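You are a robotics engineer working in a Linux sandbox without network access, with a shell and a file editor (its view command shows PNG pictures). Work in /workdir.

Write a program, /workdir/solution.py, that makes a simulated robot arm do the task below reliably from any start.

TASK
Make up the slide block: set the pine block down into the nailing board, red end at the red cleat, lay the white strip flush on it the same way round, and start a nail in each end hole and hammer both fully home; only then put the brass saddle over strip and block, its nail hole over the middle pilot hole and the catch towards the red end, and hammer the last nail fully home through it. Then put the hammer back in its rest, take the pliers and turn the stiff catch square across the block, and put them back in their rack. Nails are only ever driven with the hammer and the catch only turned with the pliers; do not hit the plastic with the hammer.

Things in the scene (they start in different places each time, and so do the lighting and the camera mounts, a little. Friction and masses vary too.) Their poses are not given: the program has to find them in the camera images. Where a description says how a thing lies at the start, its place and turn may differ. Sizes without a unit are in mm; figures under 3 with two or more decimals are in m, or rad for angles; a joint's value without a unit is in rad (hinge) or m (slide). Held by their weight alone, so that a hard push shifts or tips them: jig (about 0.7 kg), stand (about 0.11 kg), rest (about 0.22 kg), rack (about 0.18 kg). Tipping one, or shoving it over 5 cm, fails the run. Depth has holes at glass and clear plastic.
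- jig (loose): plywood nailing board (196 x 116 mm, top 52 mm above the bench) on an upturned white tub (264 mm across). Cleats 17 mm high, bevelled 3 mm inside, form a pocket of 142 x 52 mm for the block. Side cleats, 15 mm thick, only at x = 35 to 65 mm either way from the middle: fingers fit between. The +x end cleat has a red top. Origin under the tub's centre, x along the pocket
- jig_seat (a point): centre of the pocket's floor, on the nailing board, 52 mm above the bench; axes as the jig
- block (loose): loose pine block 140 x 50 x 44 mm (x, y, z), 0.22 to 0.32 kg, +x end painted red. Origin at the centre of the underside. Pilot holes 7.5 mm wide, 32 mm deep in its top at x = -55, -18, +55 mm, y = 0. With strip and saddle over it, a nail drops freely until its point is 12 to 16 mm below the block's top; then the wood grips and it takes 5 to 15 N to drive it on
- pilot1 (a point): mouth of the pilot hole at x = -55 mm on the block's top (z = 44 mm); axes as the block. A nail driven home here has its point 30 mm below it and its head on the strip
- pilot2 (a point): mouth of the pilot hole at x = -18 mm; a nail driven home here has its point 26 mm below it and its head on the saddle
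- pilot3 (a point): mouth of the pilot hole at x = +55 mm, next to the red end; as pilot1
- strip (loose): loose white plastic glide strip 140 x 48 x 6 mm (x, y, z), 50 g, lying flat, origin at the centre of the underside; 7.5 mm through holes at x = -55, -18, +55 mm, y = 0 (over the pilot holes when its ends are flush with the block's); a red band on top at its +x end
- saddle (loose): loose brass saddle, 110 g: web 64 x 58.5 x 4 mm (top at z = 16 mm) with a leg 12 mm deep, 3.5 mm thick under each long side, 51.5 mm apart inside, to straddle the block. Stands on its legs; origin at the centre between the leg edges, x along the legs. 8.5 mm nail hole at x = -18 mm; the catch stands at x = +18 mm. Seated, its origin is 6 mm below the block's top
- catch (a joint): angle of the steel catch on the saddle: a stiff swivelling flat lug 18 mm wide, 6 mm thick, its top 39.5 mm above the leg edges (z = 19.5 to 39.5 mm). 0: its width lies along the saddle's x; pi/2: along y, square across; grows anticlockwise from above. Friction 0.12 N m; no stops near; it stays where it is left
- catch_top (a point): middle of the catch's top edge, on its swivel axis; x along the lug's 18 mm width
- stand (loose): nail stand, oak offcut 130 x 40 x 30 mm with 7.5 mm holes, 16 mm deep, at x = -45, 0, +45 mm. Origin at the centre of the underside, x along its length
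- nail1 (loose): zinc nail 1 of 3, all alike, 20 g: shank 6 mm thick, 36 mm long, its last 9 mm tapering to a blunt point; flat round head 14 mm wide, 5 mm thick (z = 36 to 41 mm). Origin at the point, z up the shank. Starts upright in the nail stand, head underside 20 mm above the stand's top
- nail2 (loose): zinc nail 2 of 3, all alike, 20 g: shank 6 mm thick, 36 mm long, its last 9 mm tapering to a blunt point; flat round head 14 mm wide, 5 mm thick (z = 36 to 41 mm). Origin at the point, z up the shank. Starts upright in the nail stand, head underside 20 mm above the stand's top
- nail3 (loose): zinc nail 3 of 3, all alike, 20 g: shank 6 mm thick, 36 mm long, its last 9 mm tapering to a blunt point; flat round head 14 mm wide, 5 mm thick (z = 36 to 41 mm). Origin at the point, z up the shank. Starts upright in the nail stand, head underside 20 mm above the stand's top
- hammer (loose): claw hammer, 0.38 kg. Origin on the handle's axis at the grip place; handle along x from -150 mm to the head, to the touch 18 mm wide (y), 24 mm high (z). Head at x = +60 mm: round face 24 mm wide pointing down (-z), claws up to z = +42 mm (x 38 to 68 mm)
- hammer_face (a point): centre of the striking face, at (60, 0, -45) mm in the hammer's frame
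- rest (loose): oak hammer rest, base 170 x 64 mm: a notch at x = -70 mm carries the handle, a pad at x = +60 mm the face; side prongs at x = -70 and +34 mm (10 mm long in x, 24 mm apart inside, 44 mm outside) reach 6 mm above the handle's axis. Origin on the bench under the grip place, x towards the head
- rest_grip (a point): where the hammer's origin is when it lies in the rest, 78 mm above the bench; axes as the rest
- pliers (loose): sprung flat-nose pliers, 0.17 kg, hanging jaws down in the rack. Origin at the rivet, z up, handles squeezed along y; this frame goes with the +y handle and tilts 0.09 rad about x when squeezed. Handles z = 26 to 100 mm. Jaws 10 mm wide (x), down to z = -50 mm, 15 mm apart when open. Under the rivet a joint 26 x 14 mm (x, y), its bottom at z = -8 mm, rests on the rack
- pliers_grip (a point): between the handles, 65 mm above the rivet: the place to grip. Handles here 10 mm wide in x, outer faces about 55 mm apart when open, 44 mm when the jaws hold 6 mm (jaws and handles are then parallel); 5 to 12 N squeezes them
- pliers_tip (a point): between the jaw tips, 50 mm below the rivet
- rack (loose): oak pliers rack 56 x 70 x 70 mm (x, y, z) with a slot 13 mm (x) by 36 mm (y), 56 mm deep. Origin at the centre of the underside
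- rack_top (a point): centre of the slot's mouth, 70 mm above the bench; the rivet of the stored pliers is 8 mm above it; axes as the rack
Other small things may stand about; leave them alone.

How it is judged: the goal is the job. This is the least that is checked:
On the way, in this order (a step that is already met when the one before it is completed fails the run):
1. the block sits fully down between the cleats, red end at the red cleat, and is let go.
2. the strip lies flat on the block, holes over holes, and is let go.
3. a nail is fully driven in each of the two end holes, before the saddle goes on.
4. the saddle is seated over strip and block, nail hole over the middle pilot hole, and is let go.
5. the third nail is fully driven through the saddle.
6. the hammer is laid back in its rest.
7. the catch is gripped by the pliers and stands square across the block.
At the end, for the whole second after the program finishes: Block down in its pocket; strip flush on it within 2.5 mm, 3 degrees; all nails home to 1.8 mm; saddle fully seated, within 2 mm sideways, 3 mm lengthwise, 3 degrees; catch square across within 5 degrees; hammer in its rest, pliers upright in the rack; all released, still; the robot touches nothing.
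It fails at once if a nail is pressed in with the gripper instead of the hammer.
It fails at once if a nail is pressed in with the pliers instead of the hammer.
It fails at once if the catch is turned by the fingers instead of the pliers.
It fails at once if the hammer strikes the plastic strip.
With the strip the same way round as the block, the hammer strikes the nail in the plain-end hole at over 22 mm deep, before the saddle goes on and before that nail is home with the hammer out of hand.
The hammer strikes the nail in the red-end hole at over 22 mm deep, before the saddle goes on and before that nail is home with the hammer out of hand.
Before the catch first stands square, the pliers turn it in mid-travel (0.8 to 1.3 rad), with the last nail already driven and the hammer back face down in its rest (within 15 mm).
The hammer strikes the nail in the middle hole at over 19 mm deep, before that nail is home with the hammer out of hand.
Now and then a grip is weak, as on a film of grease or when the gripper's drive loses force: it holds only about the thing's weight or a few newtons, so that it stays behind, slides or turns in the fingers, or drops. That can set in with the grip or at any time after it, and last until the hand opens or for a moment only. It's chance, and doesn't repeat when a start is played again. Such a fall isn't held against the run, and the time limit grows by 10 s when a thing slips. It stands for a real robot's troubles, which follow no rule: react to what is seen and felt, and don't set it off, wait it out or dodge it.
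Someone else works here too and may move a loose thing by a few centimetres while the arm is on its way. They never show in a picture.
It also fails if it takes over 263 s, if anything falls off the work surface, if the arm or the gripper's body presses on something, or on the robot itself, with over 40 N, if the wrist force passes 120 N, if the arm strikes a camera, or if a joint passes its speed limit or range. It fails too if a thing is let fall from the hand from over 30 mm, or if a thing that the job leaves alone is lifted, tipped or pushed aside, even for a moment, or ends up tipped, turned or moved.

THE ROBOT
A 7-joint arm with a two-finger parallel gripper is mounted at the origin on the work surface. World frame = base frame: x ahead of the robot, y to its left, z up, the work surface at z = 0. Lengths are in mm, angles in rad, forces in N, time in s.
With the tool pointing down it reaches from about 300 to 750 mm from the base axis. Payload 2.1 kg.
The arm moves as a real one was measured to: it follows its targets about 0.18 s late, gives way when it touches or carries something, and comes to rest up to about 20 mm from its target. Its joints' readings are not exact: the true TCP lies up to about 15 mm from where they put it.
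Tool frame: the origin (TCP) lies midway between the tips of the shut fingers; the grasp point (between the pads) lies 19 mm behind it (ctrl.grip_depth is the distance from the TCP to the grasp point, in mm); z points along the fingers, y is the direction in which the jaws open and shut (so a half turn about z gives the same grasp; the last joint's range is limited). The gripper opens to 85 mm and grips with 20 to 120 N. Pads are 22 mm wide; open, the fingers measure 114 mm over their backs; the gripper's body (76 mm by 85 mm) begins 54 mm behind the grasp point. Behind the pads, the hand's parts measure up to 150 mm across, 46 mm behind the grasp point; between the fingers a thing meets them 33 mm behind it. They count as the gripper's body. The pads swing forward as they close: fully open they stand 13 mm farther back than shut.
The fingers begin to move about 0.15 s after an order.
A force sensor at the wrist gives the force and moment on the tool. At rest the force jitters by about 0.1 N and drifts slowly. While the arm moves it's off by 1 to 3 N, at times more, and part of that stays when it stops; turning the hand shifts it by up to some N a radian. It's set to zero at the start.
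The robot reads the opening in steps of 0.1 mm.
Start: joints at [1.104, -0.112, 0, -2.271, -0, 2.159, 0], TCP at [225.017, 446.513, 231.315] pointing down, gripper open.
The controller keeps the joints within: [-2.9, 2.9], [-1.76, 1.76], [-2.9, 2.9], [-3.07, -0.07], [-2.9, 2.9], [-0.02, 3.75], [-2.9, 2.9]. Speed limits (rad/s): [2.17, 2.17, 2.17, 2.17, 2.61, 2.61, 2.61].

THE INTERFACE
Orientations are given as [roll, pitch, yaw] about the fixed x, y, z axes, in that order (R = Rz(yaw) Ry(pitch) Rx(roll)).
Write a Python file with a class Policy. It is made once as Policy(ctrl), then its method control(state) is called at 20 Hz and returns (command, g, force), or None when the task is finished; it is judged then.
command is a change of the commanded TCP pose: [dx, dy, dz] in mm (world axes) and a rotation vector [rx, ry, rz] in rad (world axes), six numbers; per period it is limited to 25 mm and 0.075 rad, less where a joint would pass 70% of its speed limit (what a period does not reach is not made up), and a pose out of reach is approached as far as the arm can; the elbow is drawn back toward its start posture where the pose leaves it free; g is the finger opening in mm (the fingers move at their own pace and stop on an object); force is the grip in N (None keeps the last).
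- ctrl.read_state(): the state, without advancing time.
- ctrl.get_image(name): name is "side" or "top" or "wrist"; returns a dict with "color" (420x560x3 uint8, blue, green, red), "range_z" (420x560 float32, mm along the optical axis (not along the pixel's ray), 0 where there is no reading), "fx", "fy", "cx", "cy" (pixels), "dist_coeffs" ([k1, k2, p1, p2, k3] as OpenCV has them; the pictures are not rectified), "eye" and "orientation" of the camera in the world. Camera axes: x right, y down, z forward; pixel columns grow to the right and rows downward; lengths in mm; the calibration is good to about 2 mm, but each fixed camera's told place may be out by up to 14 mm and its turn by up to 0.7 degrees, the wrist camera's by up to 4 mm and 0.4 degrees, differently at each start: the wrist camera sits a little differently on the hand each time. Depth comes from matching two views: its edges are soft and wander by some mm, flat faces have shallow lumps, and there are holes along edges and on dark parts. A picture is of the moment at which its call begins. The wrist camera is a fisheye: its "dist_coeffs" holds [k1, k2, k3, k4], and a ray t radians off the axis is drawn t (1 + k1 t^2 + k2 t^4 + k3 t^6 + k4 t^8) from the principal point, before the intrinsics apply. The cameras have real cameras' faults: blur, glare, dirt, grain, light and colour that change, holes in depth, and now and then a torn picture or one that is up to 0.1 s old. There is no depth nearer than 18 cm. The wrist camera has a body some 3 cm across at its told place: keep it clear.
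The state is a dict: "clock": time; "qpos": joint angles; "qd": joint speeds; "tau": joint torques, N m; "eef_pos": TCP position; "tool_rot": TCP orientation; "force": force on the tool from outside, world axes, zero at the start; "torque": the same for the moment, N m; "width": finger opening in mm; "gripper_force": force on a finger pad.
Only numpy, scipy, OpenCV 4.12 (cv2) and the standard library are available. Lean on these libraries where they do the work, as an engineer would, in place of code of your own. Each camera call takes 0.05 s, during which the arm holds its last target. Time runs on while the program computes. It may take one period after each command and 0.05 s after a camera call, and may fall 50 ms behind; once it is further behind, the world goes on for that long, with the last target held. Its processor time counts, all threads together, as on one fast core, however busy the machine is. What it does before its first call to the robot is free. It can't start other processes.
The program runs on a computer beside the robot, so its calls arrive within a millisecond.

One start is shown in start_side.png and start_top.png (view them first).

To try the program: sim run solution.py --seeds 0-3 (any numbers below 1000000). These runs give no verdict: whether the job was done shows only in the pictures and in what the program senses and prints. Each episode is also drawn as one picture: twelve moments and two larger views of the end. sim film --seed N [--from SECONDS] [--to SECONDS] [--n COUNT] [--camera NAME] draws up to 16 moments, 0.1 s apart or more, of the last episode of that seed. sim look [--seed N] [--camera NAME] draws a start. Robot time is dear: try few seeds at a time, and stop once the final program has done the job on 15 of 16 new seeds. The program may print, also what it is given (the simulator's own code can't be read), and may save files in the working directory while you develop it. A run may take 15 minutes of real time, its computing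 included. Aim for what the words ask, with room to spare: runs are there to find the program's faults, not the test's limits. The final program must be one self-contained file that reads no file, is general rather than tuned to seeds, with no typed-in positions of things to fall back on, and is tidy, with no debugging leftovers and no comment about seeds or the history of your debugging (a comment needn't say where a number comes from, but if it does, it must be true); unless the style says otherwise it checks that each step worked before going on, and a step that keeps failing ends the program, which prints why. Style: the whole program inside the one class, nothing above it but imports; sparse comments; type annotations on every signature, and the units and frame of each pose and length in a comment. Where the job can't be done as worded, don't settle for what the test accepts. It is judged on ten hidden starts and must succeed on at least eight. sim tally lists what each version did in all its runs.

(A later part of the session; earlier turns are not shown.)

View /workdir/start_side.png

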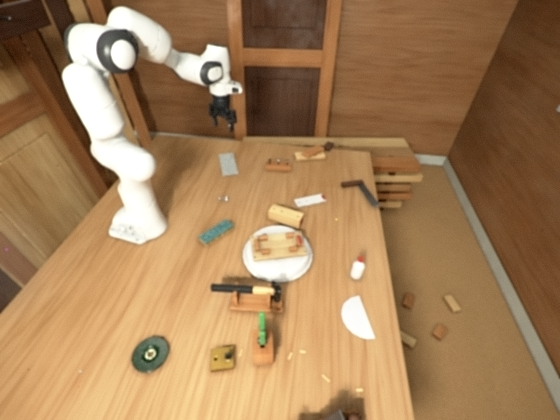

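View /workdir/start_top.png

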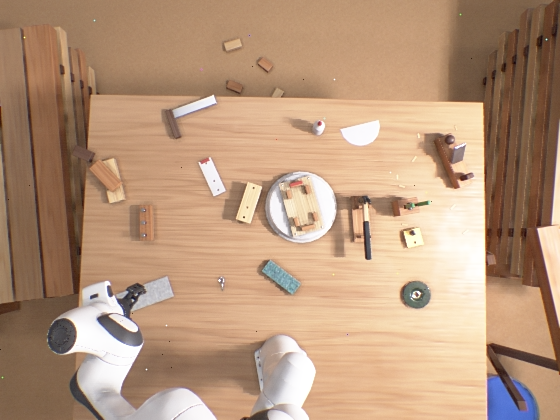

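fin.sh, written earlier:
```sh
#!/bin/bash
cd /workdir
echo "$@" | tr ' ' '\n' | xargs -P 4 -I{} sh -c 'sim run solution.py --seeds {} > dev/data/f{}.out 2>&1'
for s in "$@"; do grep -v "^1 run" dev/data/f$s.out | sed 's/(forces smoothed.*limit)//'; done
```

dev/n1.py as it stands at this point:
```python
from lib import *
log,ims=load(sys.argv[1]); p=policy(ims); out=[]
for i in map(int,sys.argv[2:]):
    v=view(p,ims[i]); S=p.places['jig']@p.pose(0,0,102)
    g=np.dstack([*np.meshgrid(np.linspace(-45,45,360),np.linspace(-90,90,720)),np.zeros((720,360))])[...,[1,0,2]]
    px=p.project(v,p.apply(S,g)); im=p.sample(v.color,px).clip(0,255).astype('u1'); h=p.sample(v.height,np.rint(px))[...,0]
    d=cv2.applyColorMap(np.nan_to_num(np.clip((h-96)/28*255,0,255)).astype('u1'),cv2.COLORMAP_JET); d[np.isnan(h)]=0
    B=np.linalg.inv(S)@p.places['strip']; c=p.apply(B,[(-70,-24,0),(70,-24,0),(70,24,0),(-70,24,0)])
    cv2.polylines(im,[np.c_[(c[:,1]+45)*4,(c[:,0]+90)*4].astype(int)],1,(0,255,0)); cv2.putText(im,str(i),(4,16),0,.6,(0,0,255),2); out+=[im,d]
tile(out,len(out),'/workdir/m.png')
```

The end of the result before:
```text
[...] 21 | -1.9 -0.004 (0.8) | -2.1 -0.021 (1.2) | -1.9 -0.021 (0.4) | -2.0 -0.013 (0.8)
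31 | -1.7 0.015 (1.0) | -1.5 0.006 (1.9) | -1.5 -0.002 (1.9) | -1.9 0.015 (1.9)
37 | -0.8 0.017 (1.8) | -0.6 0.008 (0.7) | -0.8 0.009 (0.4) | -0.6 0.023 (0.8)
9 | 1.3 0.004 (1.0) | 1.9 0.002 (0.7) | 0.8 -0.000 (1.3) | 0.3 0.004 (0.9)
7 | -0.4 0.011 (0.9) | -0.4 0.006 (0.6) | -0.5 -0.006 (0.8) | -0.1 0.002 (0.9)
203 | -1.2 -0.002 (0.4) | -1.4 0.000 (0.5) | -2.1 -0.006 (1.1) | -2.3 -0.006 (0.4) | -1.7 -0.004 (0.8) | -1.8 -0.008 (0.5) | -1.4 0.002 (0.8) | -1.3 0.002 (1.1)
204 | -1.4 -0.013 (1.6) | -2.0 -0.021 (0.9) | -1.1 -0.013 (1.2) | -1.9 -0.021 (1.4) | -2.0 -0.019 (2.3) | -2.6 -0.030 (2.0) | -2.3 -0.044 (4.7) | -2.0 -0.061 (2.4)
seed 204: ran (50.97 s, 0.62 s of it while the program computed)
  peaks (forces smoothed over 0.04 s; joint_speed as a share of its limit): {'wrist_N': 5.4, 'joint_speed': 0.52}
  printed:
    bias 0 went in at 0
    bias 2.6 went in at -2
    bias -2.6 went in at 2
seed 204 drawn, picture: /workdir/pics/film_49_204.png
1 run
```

```bash
cd /workdir && awk 'length>120' solution.py; cp solution.py dev/sol_f.py; dev/fin.sh 300 301 302 303
```

```text
seed 300: ran (162.39 s, 0.59 s of it while the program computed)
  peaks : {'wrist_N': 24.77, 'joint_speed': 0.52}; upsets: ['block was moved 15 mm at 8.6 s']
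  printed:
    seat_block, try 1: the grip on the block is weak
    start_nail, try 1: the grip on the nail2 is weak
seed 300 drawn, picture: /workdir/pics/film_53_300.png
seed 301: ran (151.22 s, 0.57 s of it while the program computed)
  peaks : {'wrist_N': 30.96, 'joint_speed': 0.52}; upsets: ['block was moved 23 mm at 1.8 s']
seed 301 drawn, picture: /workdir/pics/film_51_301.png
seed 302: ran (156.77 s, 0.53 s of it while the program computed)
  peaks : {'wrist_N': 22.05, 'joint_speed': 0.64}; upsets: ['block was moved 35 mm at 8.5 s']
seed 302 drawn, picture: /workdir/pics/film_50_302.png
seed 303: ran (154.69 s, 0.59 s of it while the program computed)
  peaks : {'wrist_N': 25.22, 'joint_speed': 0.52}
  printed:
    lay_strip, try 1: the grip on the strip is weak
seed 303 drawn, picture: /workdir/pics/film_52_303.png
```

```bash
cd /workdir && dev/fin.sh 304 305 306 307; cat > dev/ends.py <<'E'
import sys,glob,cv2,numpy as np
out=[]
for s in sys.argv[1:]:
    f=max(glob.glob(f'/workdir/pics/film_*_{s}.png'),key=lambda f:int(f.split('_')[1])); im=cv2.imread(f)
    a=cv2.resize(im[755:985,200:560],None,fx=1.6,fy=1.6,interpolation=cv2.INTER_CUBIC); b=cv2.resize(im[785:1015,790:1050],None,fx=1.6,fy=1.6,interpolation=cv2.INTER_CUBIC)
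    t=np.hstack([a,b]); cv2.putText(t,s,(4,22),0,.8,(0,255,255),2); out.append(t)
out+=[out[0]*0]*(len(out)%2); cv2.imwrite('/workdir/m.png',np.vstack([np.hstack(out[i:i+2]) for i in range(0,len(out),2)]))
E
python3 dev/ends.py 300 301 302 303 304 305 306 307
```

View /workdir/m.png

```text
seed 304: ran (150.83 s, 0.63 s of it while the program computed)
  peaks : {'wrist_N': 29.36, 'joint_speed': 0.61}
seed 304 drawn, picture: /workdir/pics/film_56_304.png
seed 305: ran (152.7 s, 0.65 s of it while the program computed)
  peaks : {'wrist_N': 25.42, 'joint_speed': 0.6}; upsets: ['block was moved 32 mm at 1.3 s']
seed 305 drawn, picture: /workdir/pics/film_54_305.png
seed 306: ran (154.34 s, 0.59 s of it while the program computed)
  peaks : {'wrist_N': 27.95, 'joint_speed': 0.6}; upsets: ['block was moved 31 mm at 1.2 s']
seed 306 drawn, picture: /workdir/pics/film_57_306.png
seed 307: ran (156.04 s, 0.59 s of it while the program computed)
  peaks : {'wrist_N': 20.44, 'joint_speed': 0.59}
  printed:
    start_nail, try 1: the grip on the nail3 is weak
seed 307 drawn, picture: /workdir/pics/film_55_307.png
```

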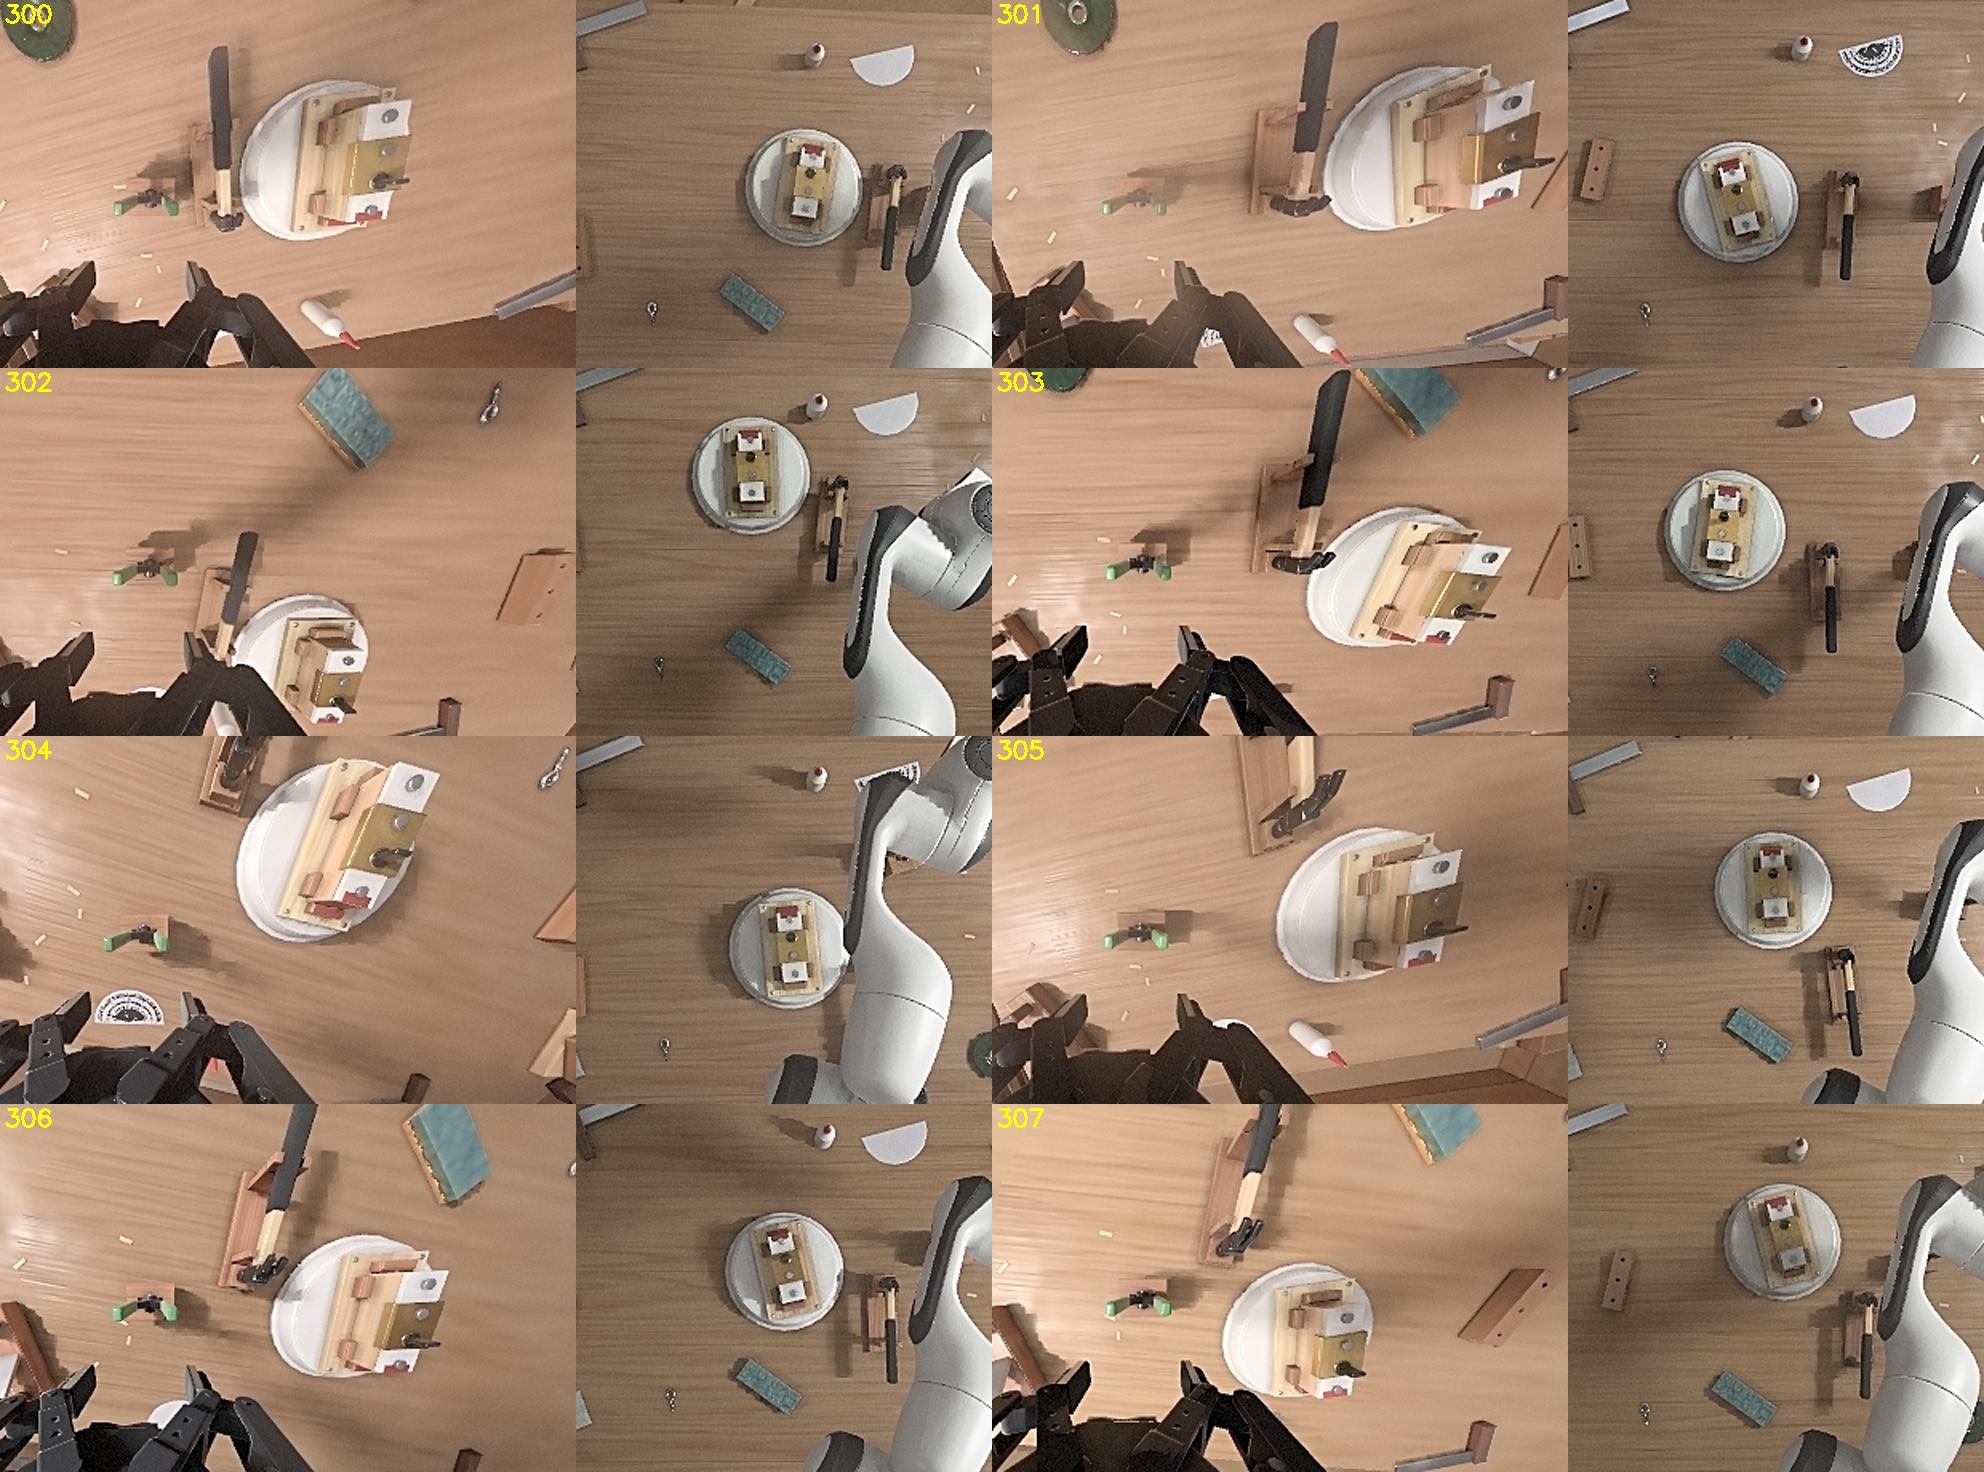

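```bash
cd /workdir && dev/fin.sh 308 309 310 311
```

```text
seed 308: ran (149.3 s, 0.8 s of it while the program computed)
  peaks : {'wrist_N': 33.16, 'joint_speed': 0.61}; upsets: ['block was moved 21 mm at 1.3 s']
seed 308 drawn, picture: /workdir/pics/film_59_308.png
seed 309: ran (155.0 s, 0.6 s of it while the program computed)
  peaks : {'wrist_N': 28.14, 'joint_speed': 0.57}
seed 309 drawn, picture: /workdir/pics/film_60_309.png
seed 310: ran (152.37 s, 0.57 s of it while the program computed)
  peaks : {'wrist_N': 29.56, 'joint_speed': 0.52}
seed 310 drawn, picture: /workdir/pics/film_58_310.png
seed 311: ran (152.28 s, 0.58 s of it while the program computed)
  peaks : {'wrist_N': 31.13, 'joint_speed': 0.6}
seed 311 drawn, picture: /workdir/pics/film_61_311.png
```

```bash
cd /workdir && dev/fin.sh 312 313 314 315; python3 dev/ends.py 308 309 310 311 312 313 314 315
```

View /workdir/m.png

```text
seed 312: ran (172.41 s, 0.61 s of it while the program computed)
  peaks : {'wrist_N': 29.85, 'joint_speed': 0.59}; upsets: ['block was moved 31 mm at 9.1 s']
  printed:
    start_nail, try 1: the grip on the nail1 is weak
    hammer_home, try 1: the grip on the hammer is weak
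seed 312 drawn, picture: /workdir/pics/film_65_312.png
seed 313: ran (187.31 s, 0.56 s of it while the program computed)
  peaks : {'wrist_N': 24.87, 'joint_speed': 0.59}; upsets: ['block was moved 16 mm at 1.1 s']
  printed:
    lay_strip, try 1: the strip slipped out of the fingers
    lay_strip, try 2: the strip is lost or no longer lies face up
    lay_strip, try 3: the strip is lost or no longer lies face up
    lay_strip, try 4: the strip is lost or no longer lies face up
    start_nail, try 1: the grip on the nail1 is weak
    fit_saddle, try 1: the saddle slides in the fingers
seed 313 drawn, picture: /workdir/pics/film_62_313.png
seed 314: ran (173.83 s, 0.58 s of it while the program computed)
  peaks : {'wrist_N': 22.65, 'joint_speed': 0.61}; upsets: ['block was moved 18 mm at 2.8 s']
  printed:
    seat_block, try 1: the grip on the block is weak
    turn_catch, try 1: the saddle is not where it was put
seed 314 drawn, picture: /workdir/pics/film_64_314.png
seed 315: ran (159.14 s, 0.69 s of it while the program computed)
  peaks : {'wrist_N': 30.03, 'joint_speed': 0.58}
  printed:
    start_nail, try 1: the grip on the nail1 is weak
seed 315 drawn, picture: /workdir/pics/film_63_315.png
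```

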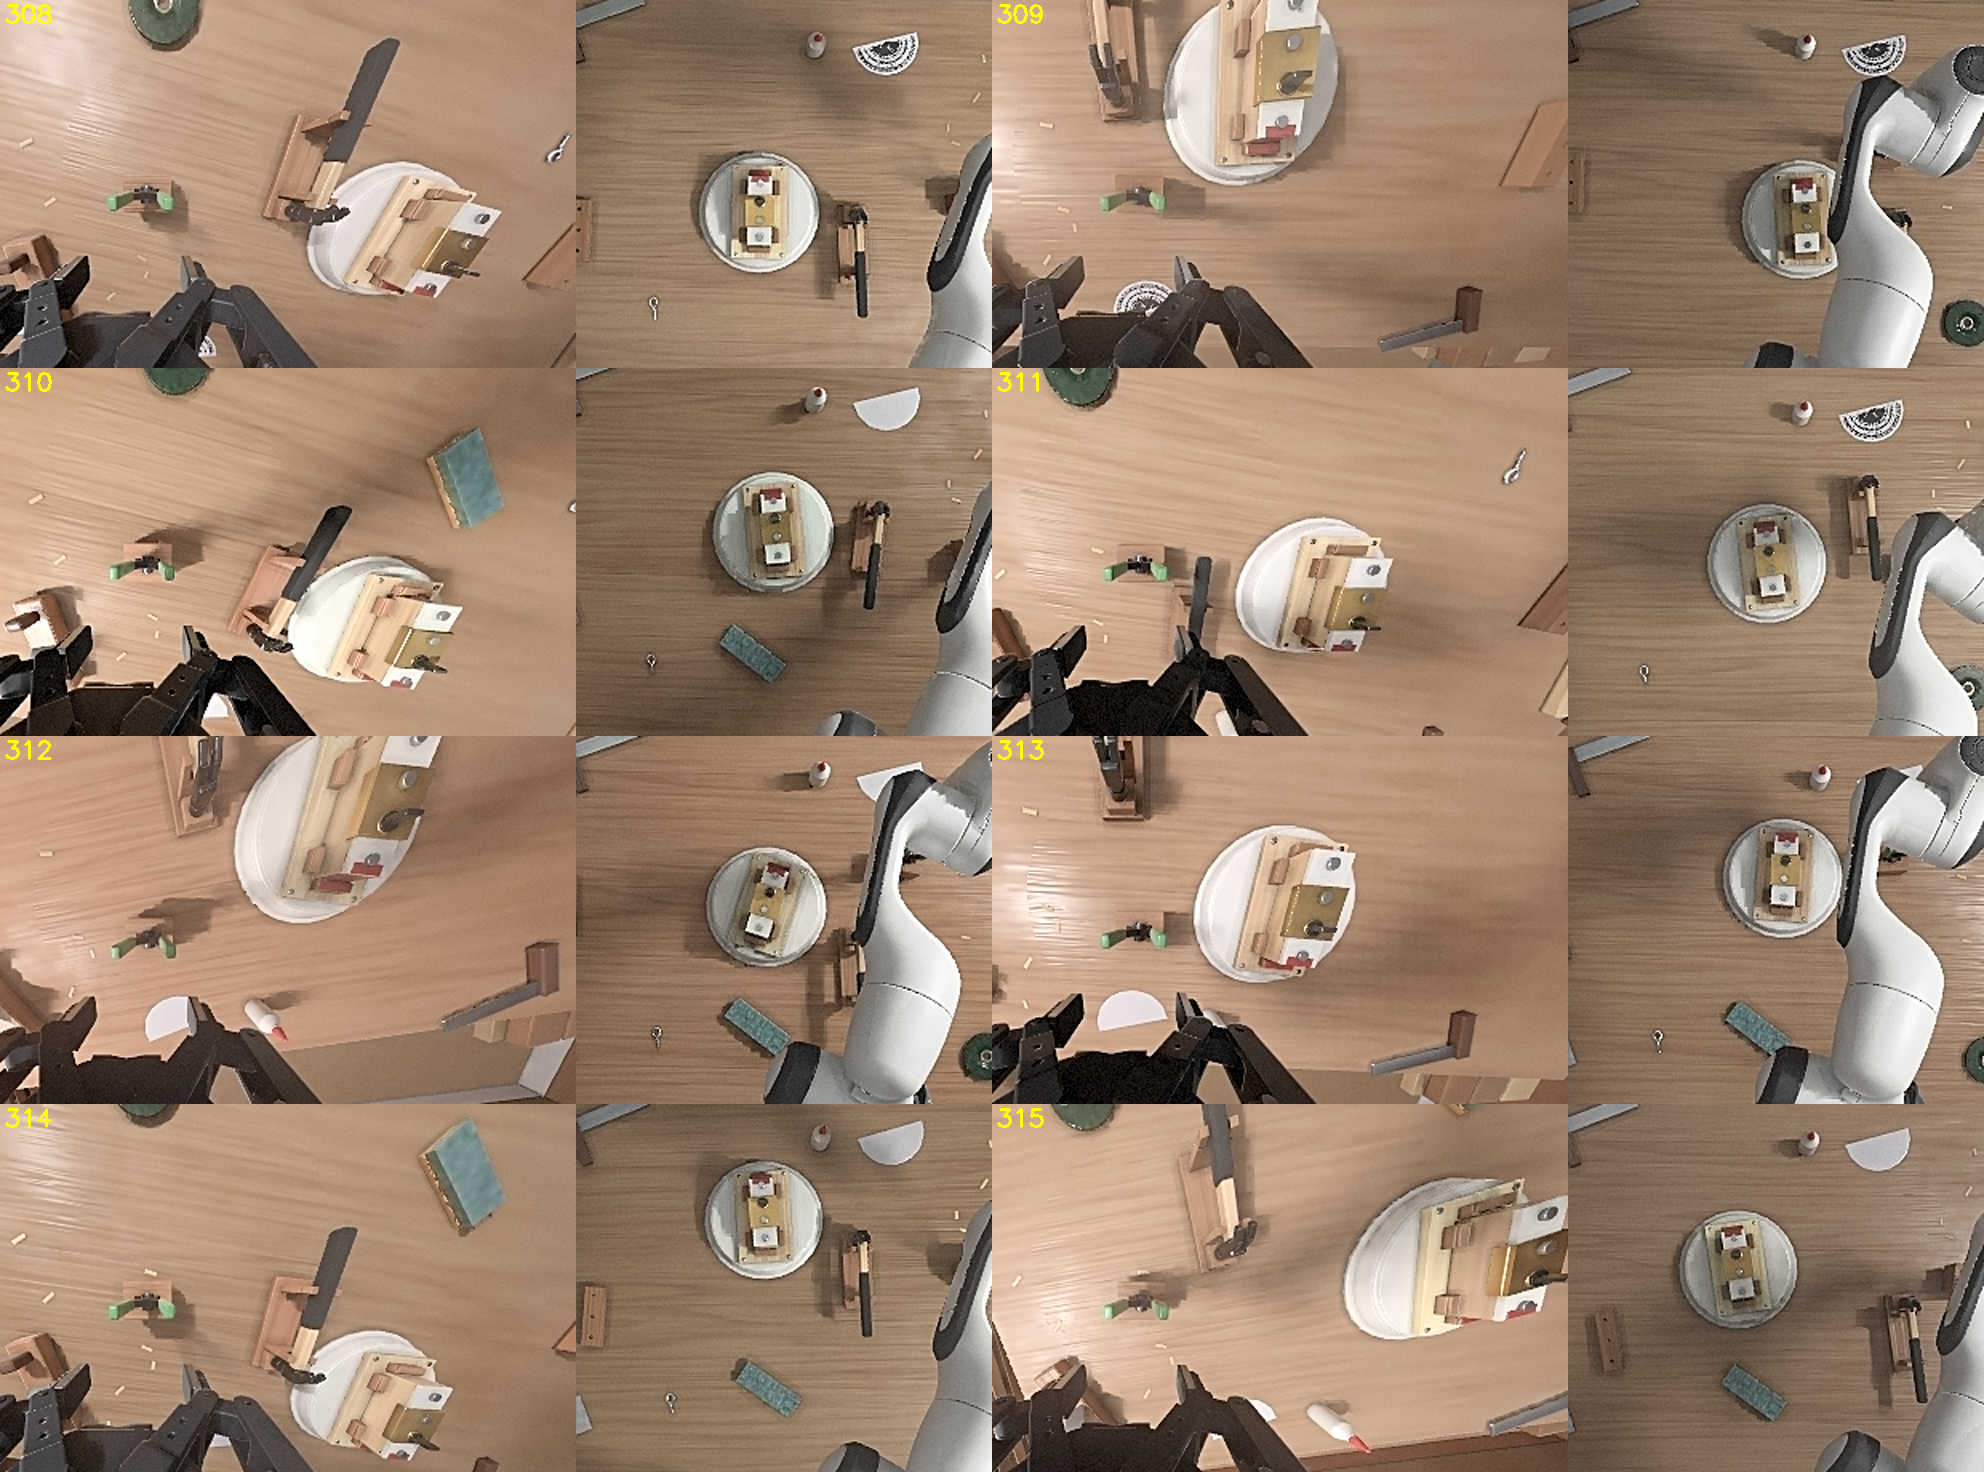

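```bash
cd /workdir && sim film --seed 313 --from 25 --to 47.5 --n 16 --camera top; cmp solution.py dev/sol_f.py && echo same; sim tally | tail -30; grep -n "open(\|seed\|print(\|import " solution.py; wc -l solution.py
```

```text
picture: /workdir/pics/part_9_313.png
same
versions 1-33: 33 runs
version 34, dev/run_100.py: 1 runs, on seeds 100; peak wrist force 26 N, highest fall 4 mm, largest shift of a thing to be left alone 0 mm
version 35, dev/run_103.py: 1 runs, on seeds 103; peak wrist force 28 N, highest fall 5 mm, largest shift of a thing to be left alone 0 mm
version 36, dev/run_102.py: 1 runs, on seeds 102; peak wrist force 27 N, highest fall 4 mm, largest shift of a thing to be left alone 0 mm
version 37, dev/run_101.py: 1 runs, on seeds 101; peak wrist force 24 N, highest fall 6 mm, largest shift of a thing to be left alone 0 mm
version 38, solution.py: 4 runs, on seeds 200-203; peak wrist force 35 N, highest fall 5 mm, largest shift of a thing to be left alone 0 mm
version 39, dev/run_203.py: 1 runs, on seeds 203; peak wrist force 9 N, highest fall 5 mm, largest shift of a thing to be left alone 0 mm
version 40, solution.py: 3 runs, on seeds 204-206; peak wrist force 25 N, highest fall 5 mm, largest shift of a thing to be left alone 0 mm
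version 41, dev/run_203.py: 1 runs, on seeds 203; peak wrist force 32 N, highest fall 5 mm, largest shift of a thing to be left alone 0 mm
version 42, dev/run_203.py: 1 runs, on seeds 203; peak wrist force 6 N, highest fall 0 mm, largest shift of a thing to be left alone 0 mm
version 43, dev/run_204.py: 1 runs, on seeds 204; peak wrist force 5 N, highest fall 1 mm, largest shift of a thing to be left alone 0 mm
version 44, dev/run_204.py: 1 runs, on seeds 204; peak wrist force 5 N, highest fall 1 mm, largest shift of a thing to be left alone 0 mm
version 45, solution.py as it stands: 16 runs, on seeds 300-315; peak wrist force 33 N, highest fall 60 mm, largest shift of a thing to be left alone 0 mm
1:from collections import deque
2:from collections.abc import Callable, Generator, Sequence
3:from operator import itemgetter
4:from types import SimpleNamespace
5:from typing import Any
7:import cv2
8:import numpy as np
9:from numpy import ndarray
10:from scipy.ndimage import gaussian_filter1d
11:from scipy.optimize import least_squares
12:from scipy.spatial import KDTree
13:from scipy.spatial.transform import Rotation
75:            print(f"Stopped: {why}")
1356:                print(f"{step.__name__}, try {self.attempt + 1}: {why}")
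1372 solution.py
```

View /workdir/pics/part_9_313.png

```bash
cd /workdir && sim film --seed 313 --from 24.5 --to 29 --n 16 --camera wrist; cat dev/data/f313.out
```

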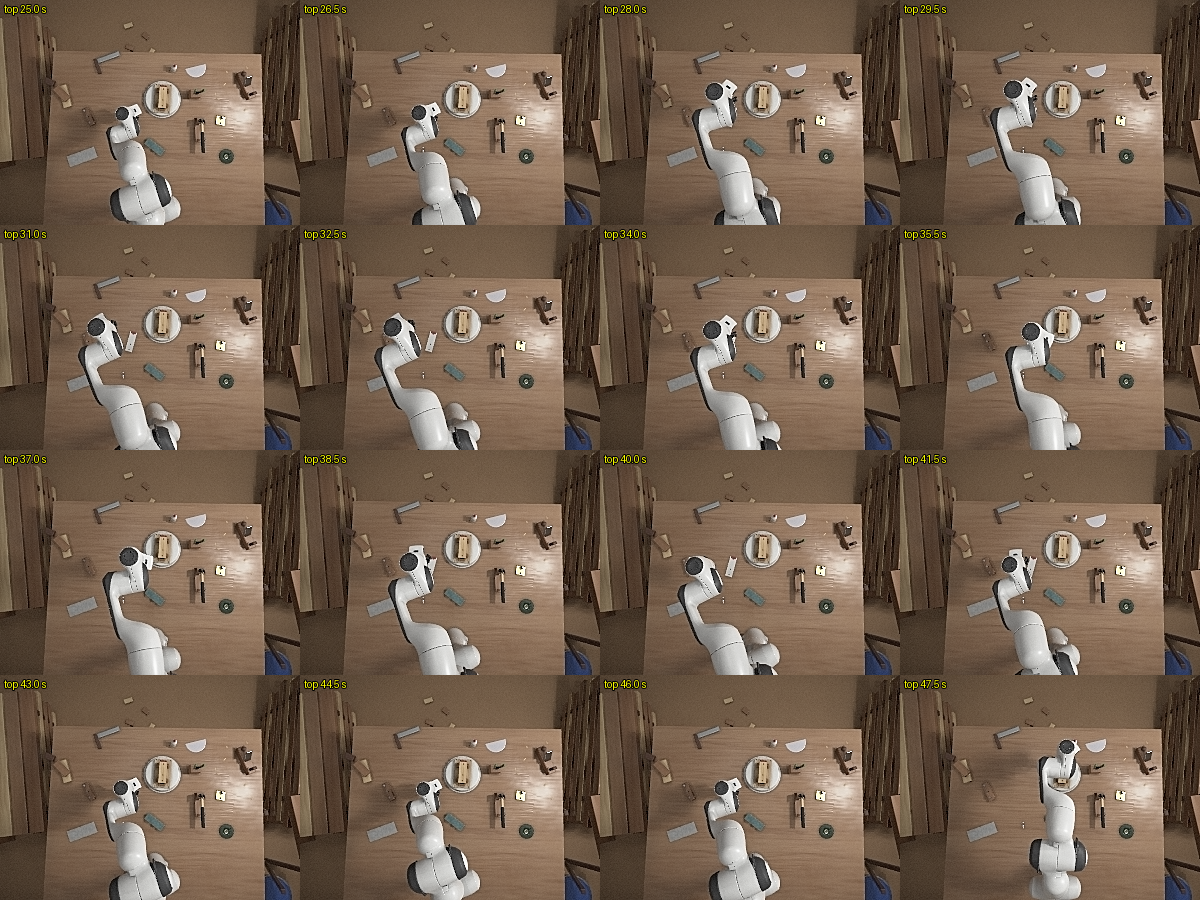

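```text
picture: /workdir/pics/part_10_313.png
seed 313: ran (187.31 s, 0.56 s of it while the program computed)
  peaks (forces smoothed over 0.04 s; joint_speed as a share of its limit): {'wrist_N': 24.87, 'joint_speed': 0.59}; upsets: ['block was moved 16 mm at 1.1 s']
  printed:
    lay_strip, try 1: the strip slipped out of the fingers
    lay_strip, try 2: the strip is lost or no longer lies face up
    lay_strip, try 3: the strip is lost or no longer lies face up
    lay_strip, try 4: the strip is lost or no longer lies face up
    start_nail, try 1: the grip on the nail1 is weak
    fit_saddle, try 1: the saddle slides in the fingers
seed 313 drawn, picture: /workdir/pics/film_62_313.png
1 run
```

View /workdir/pics/part_10_313.png

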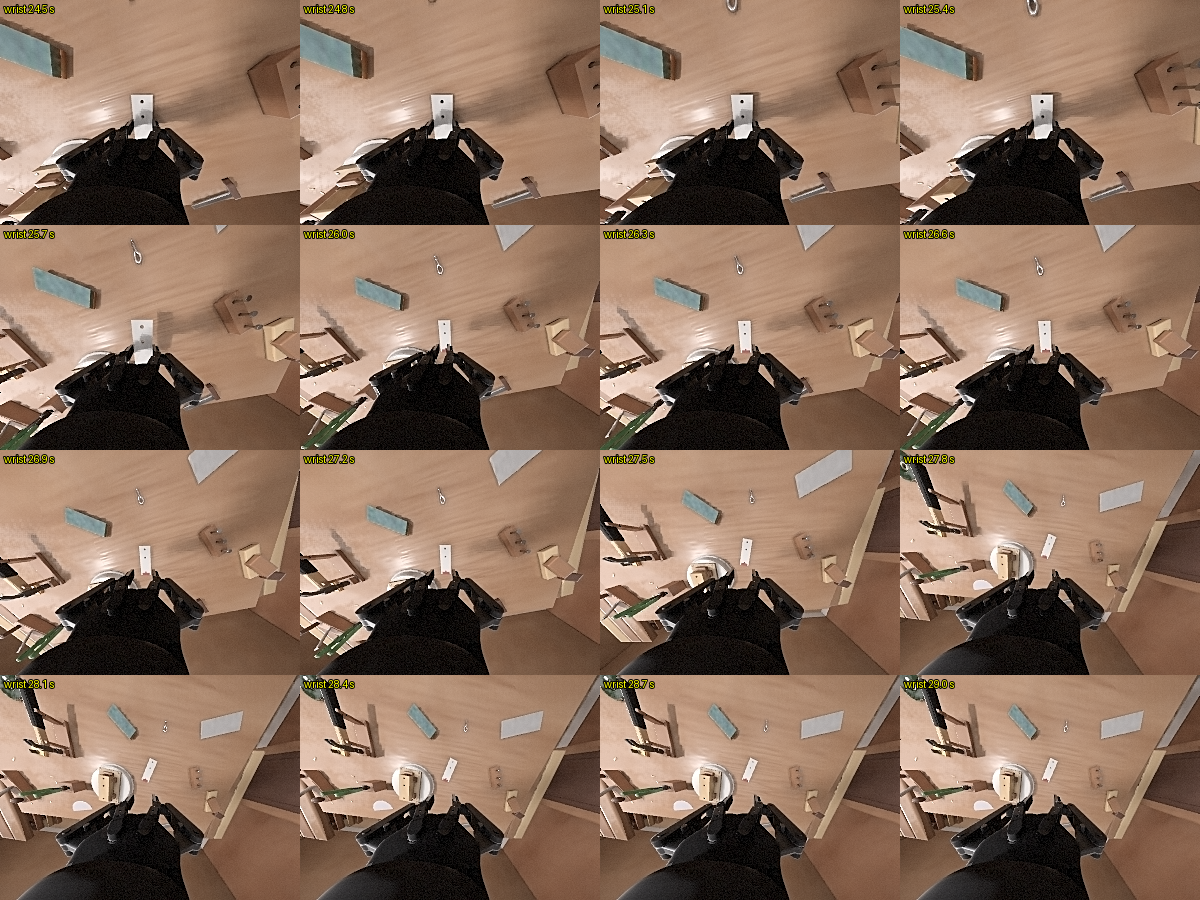

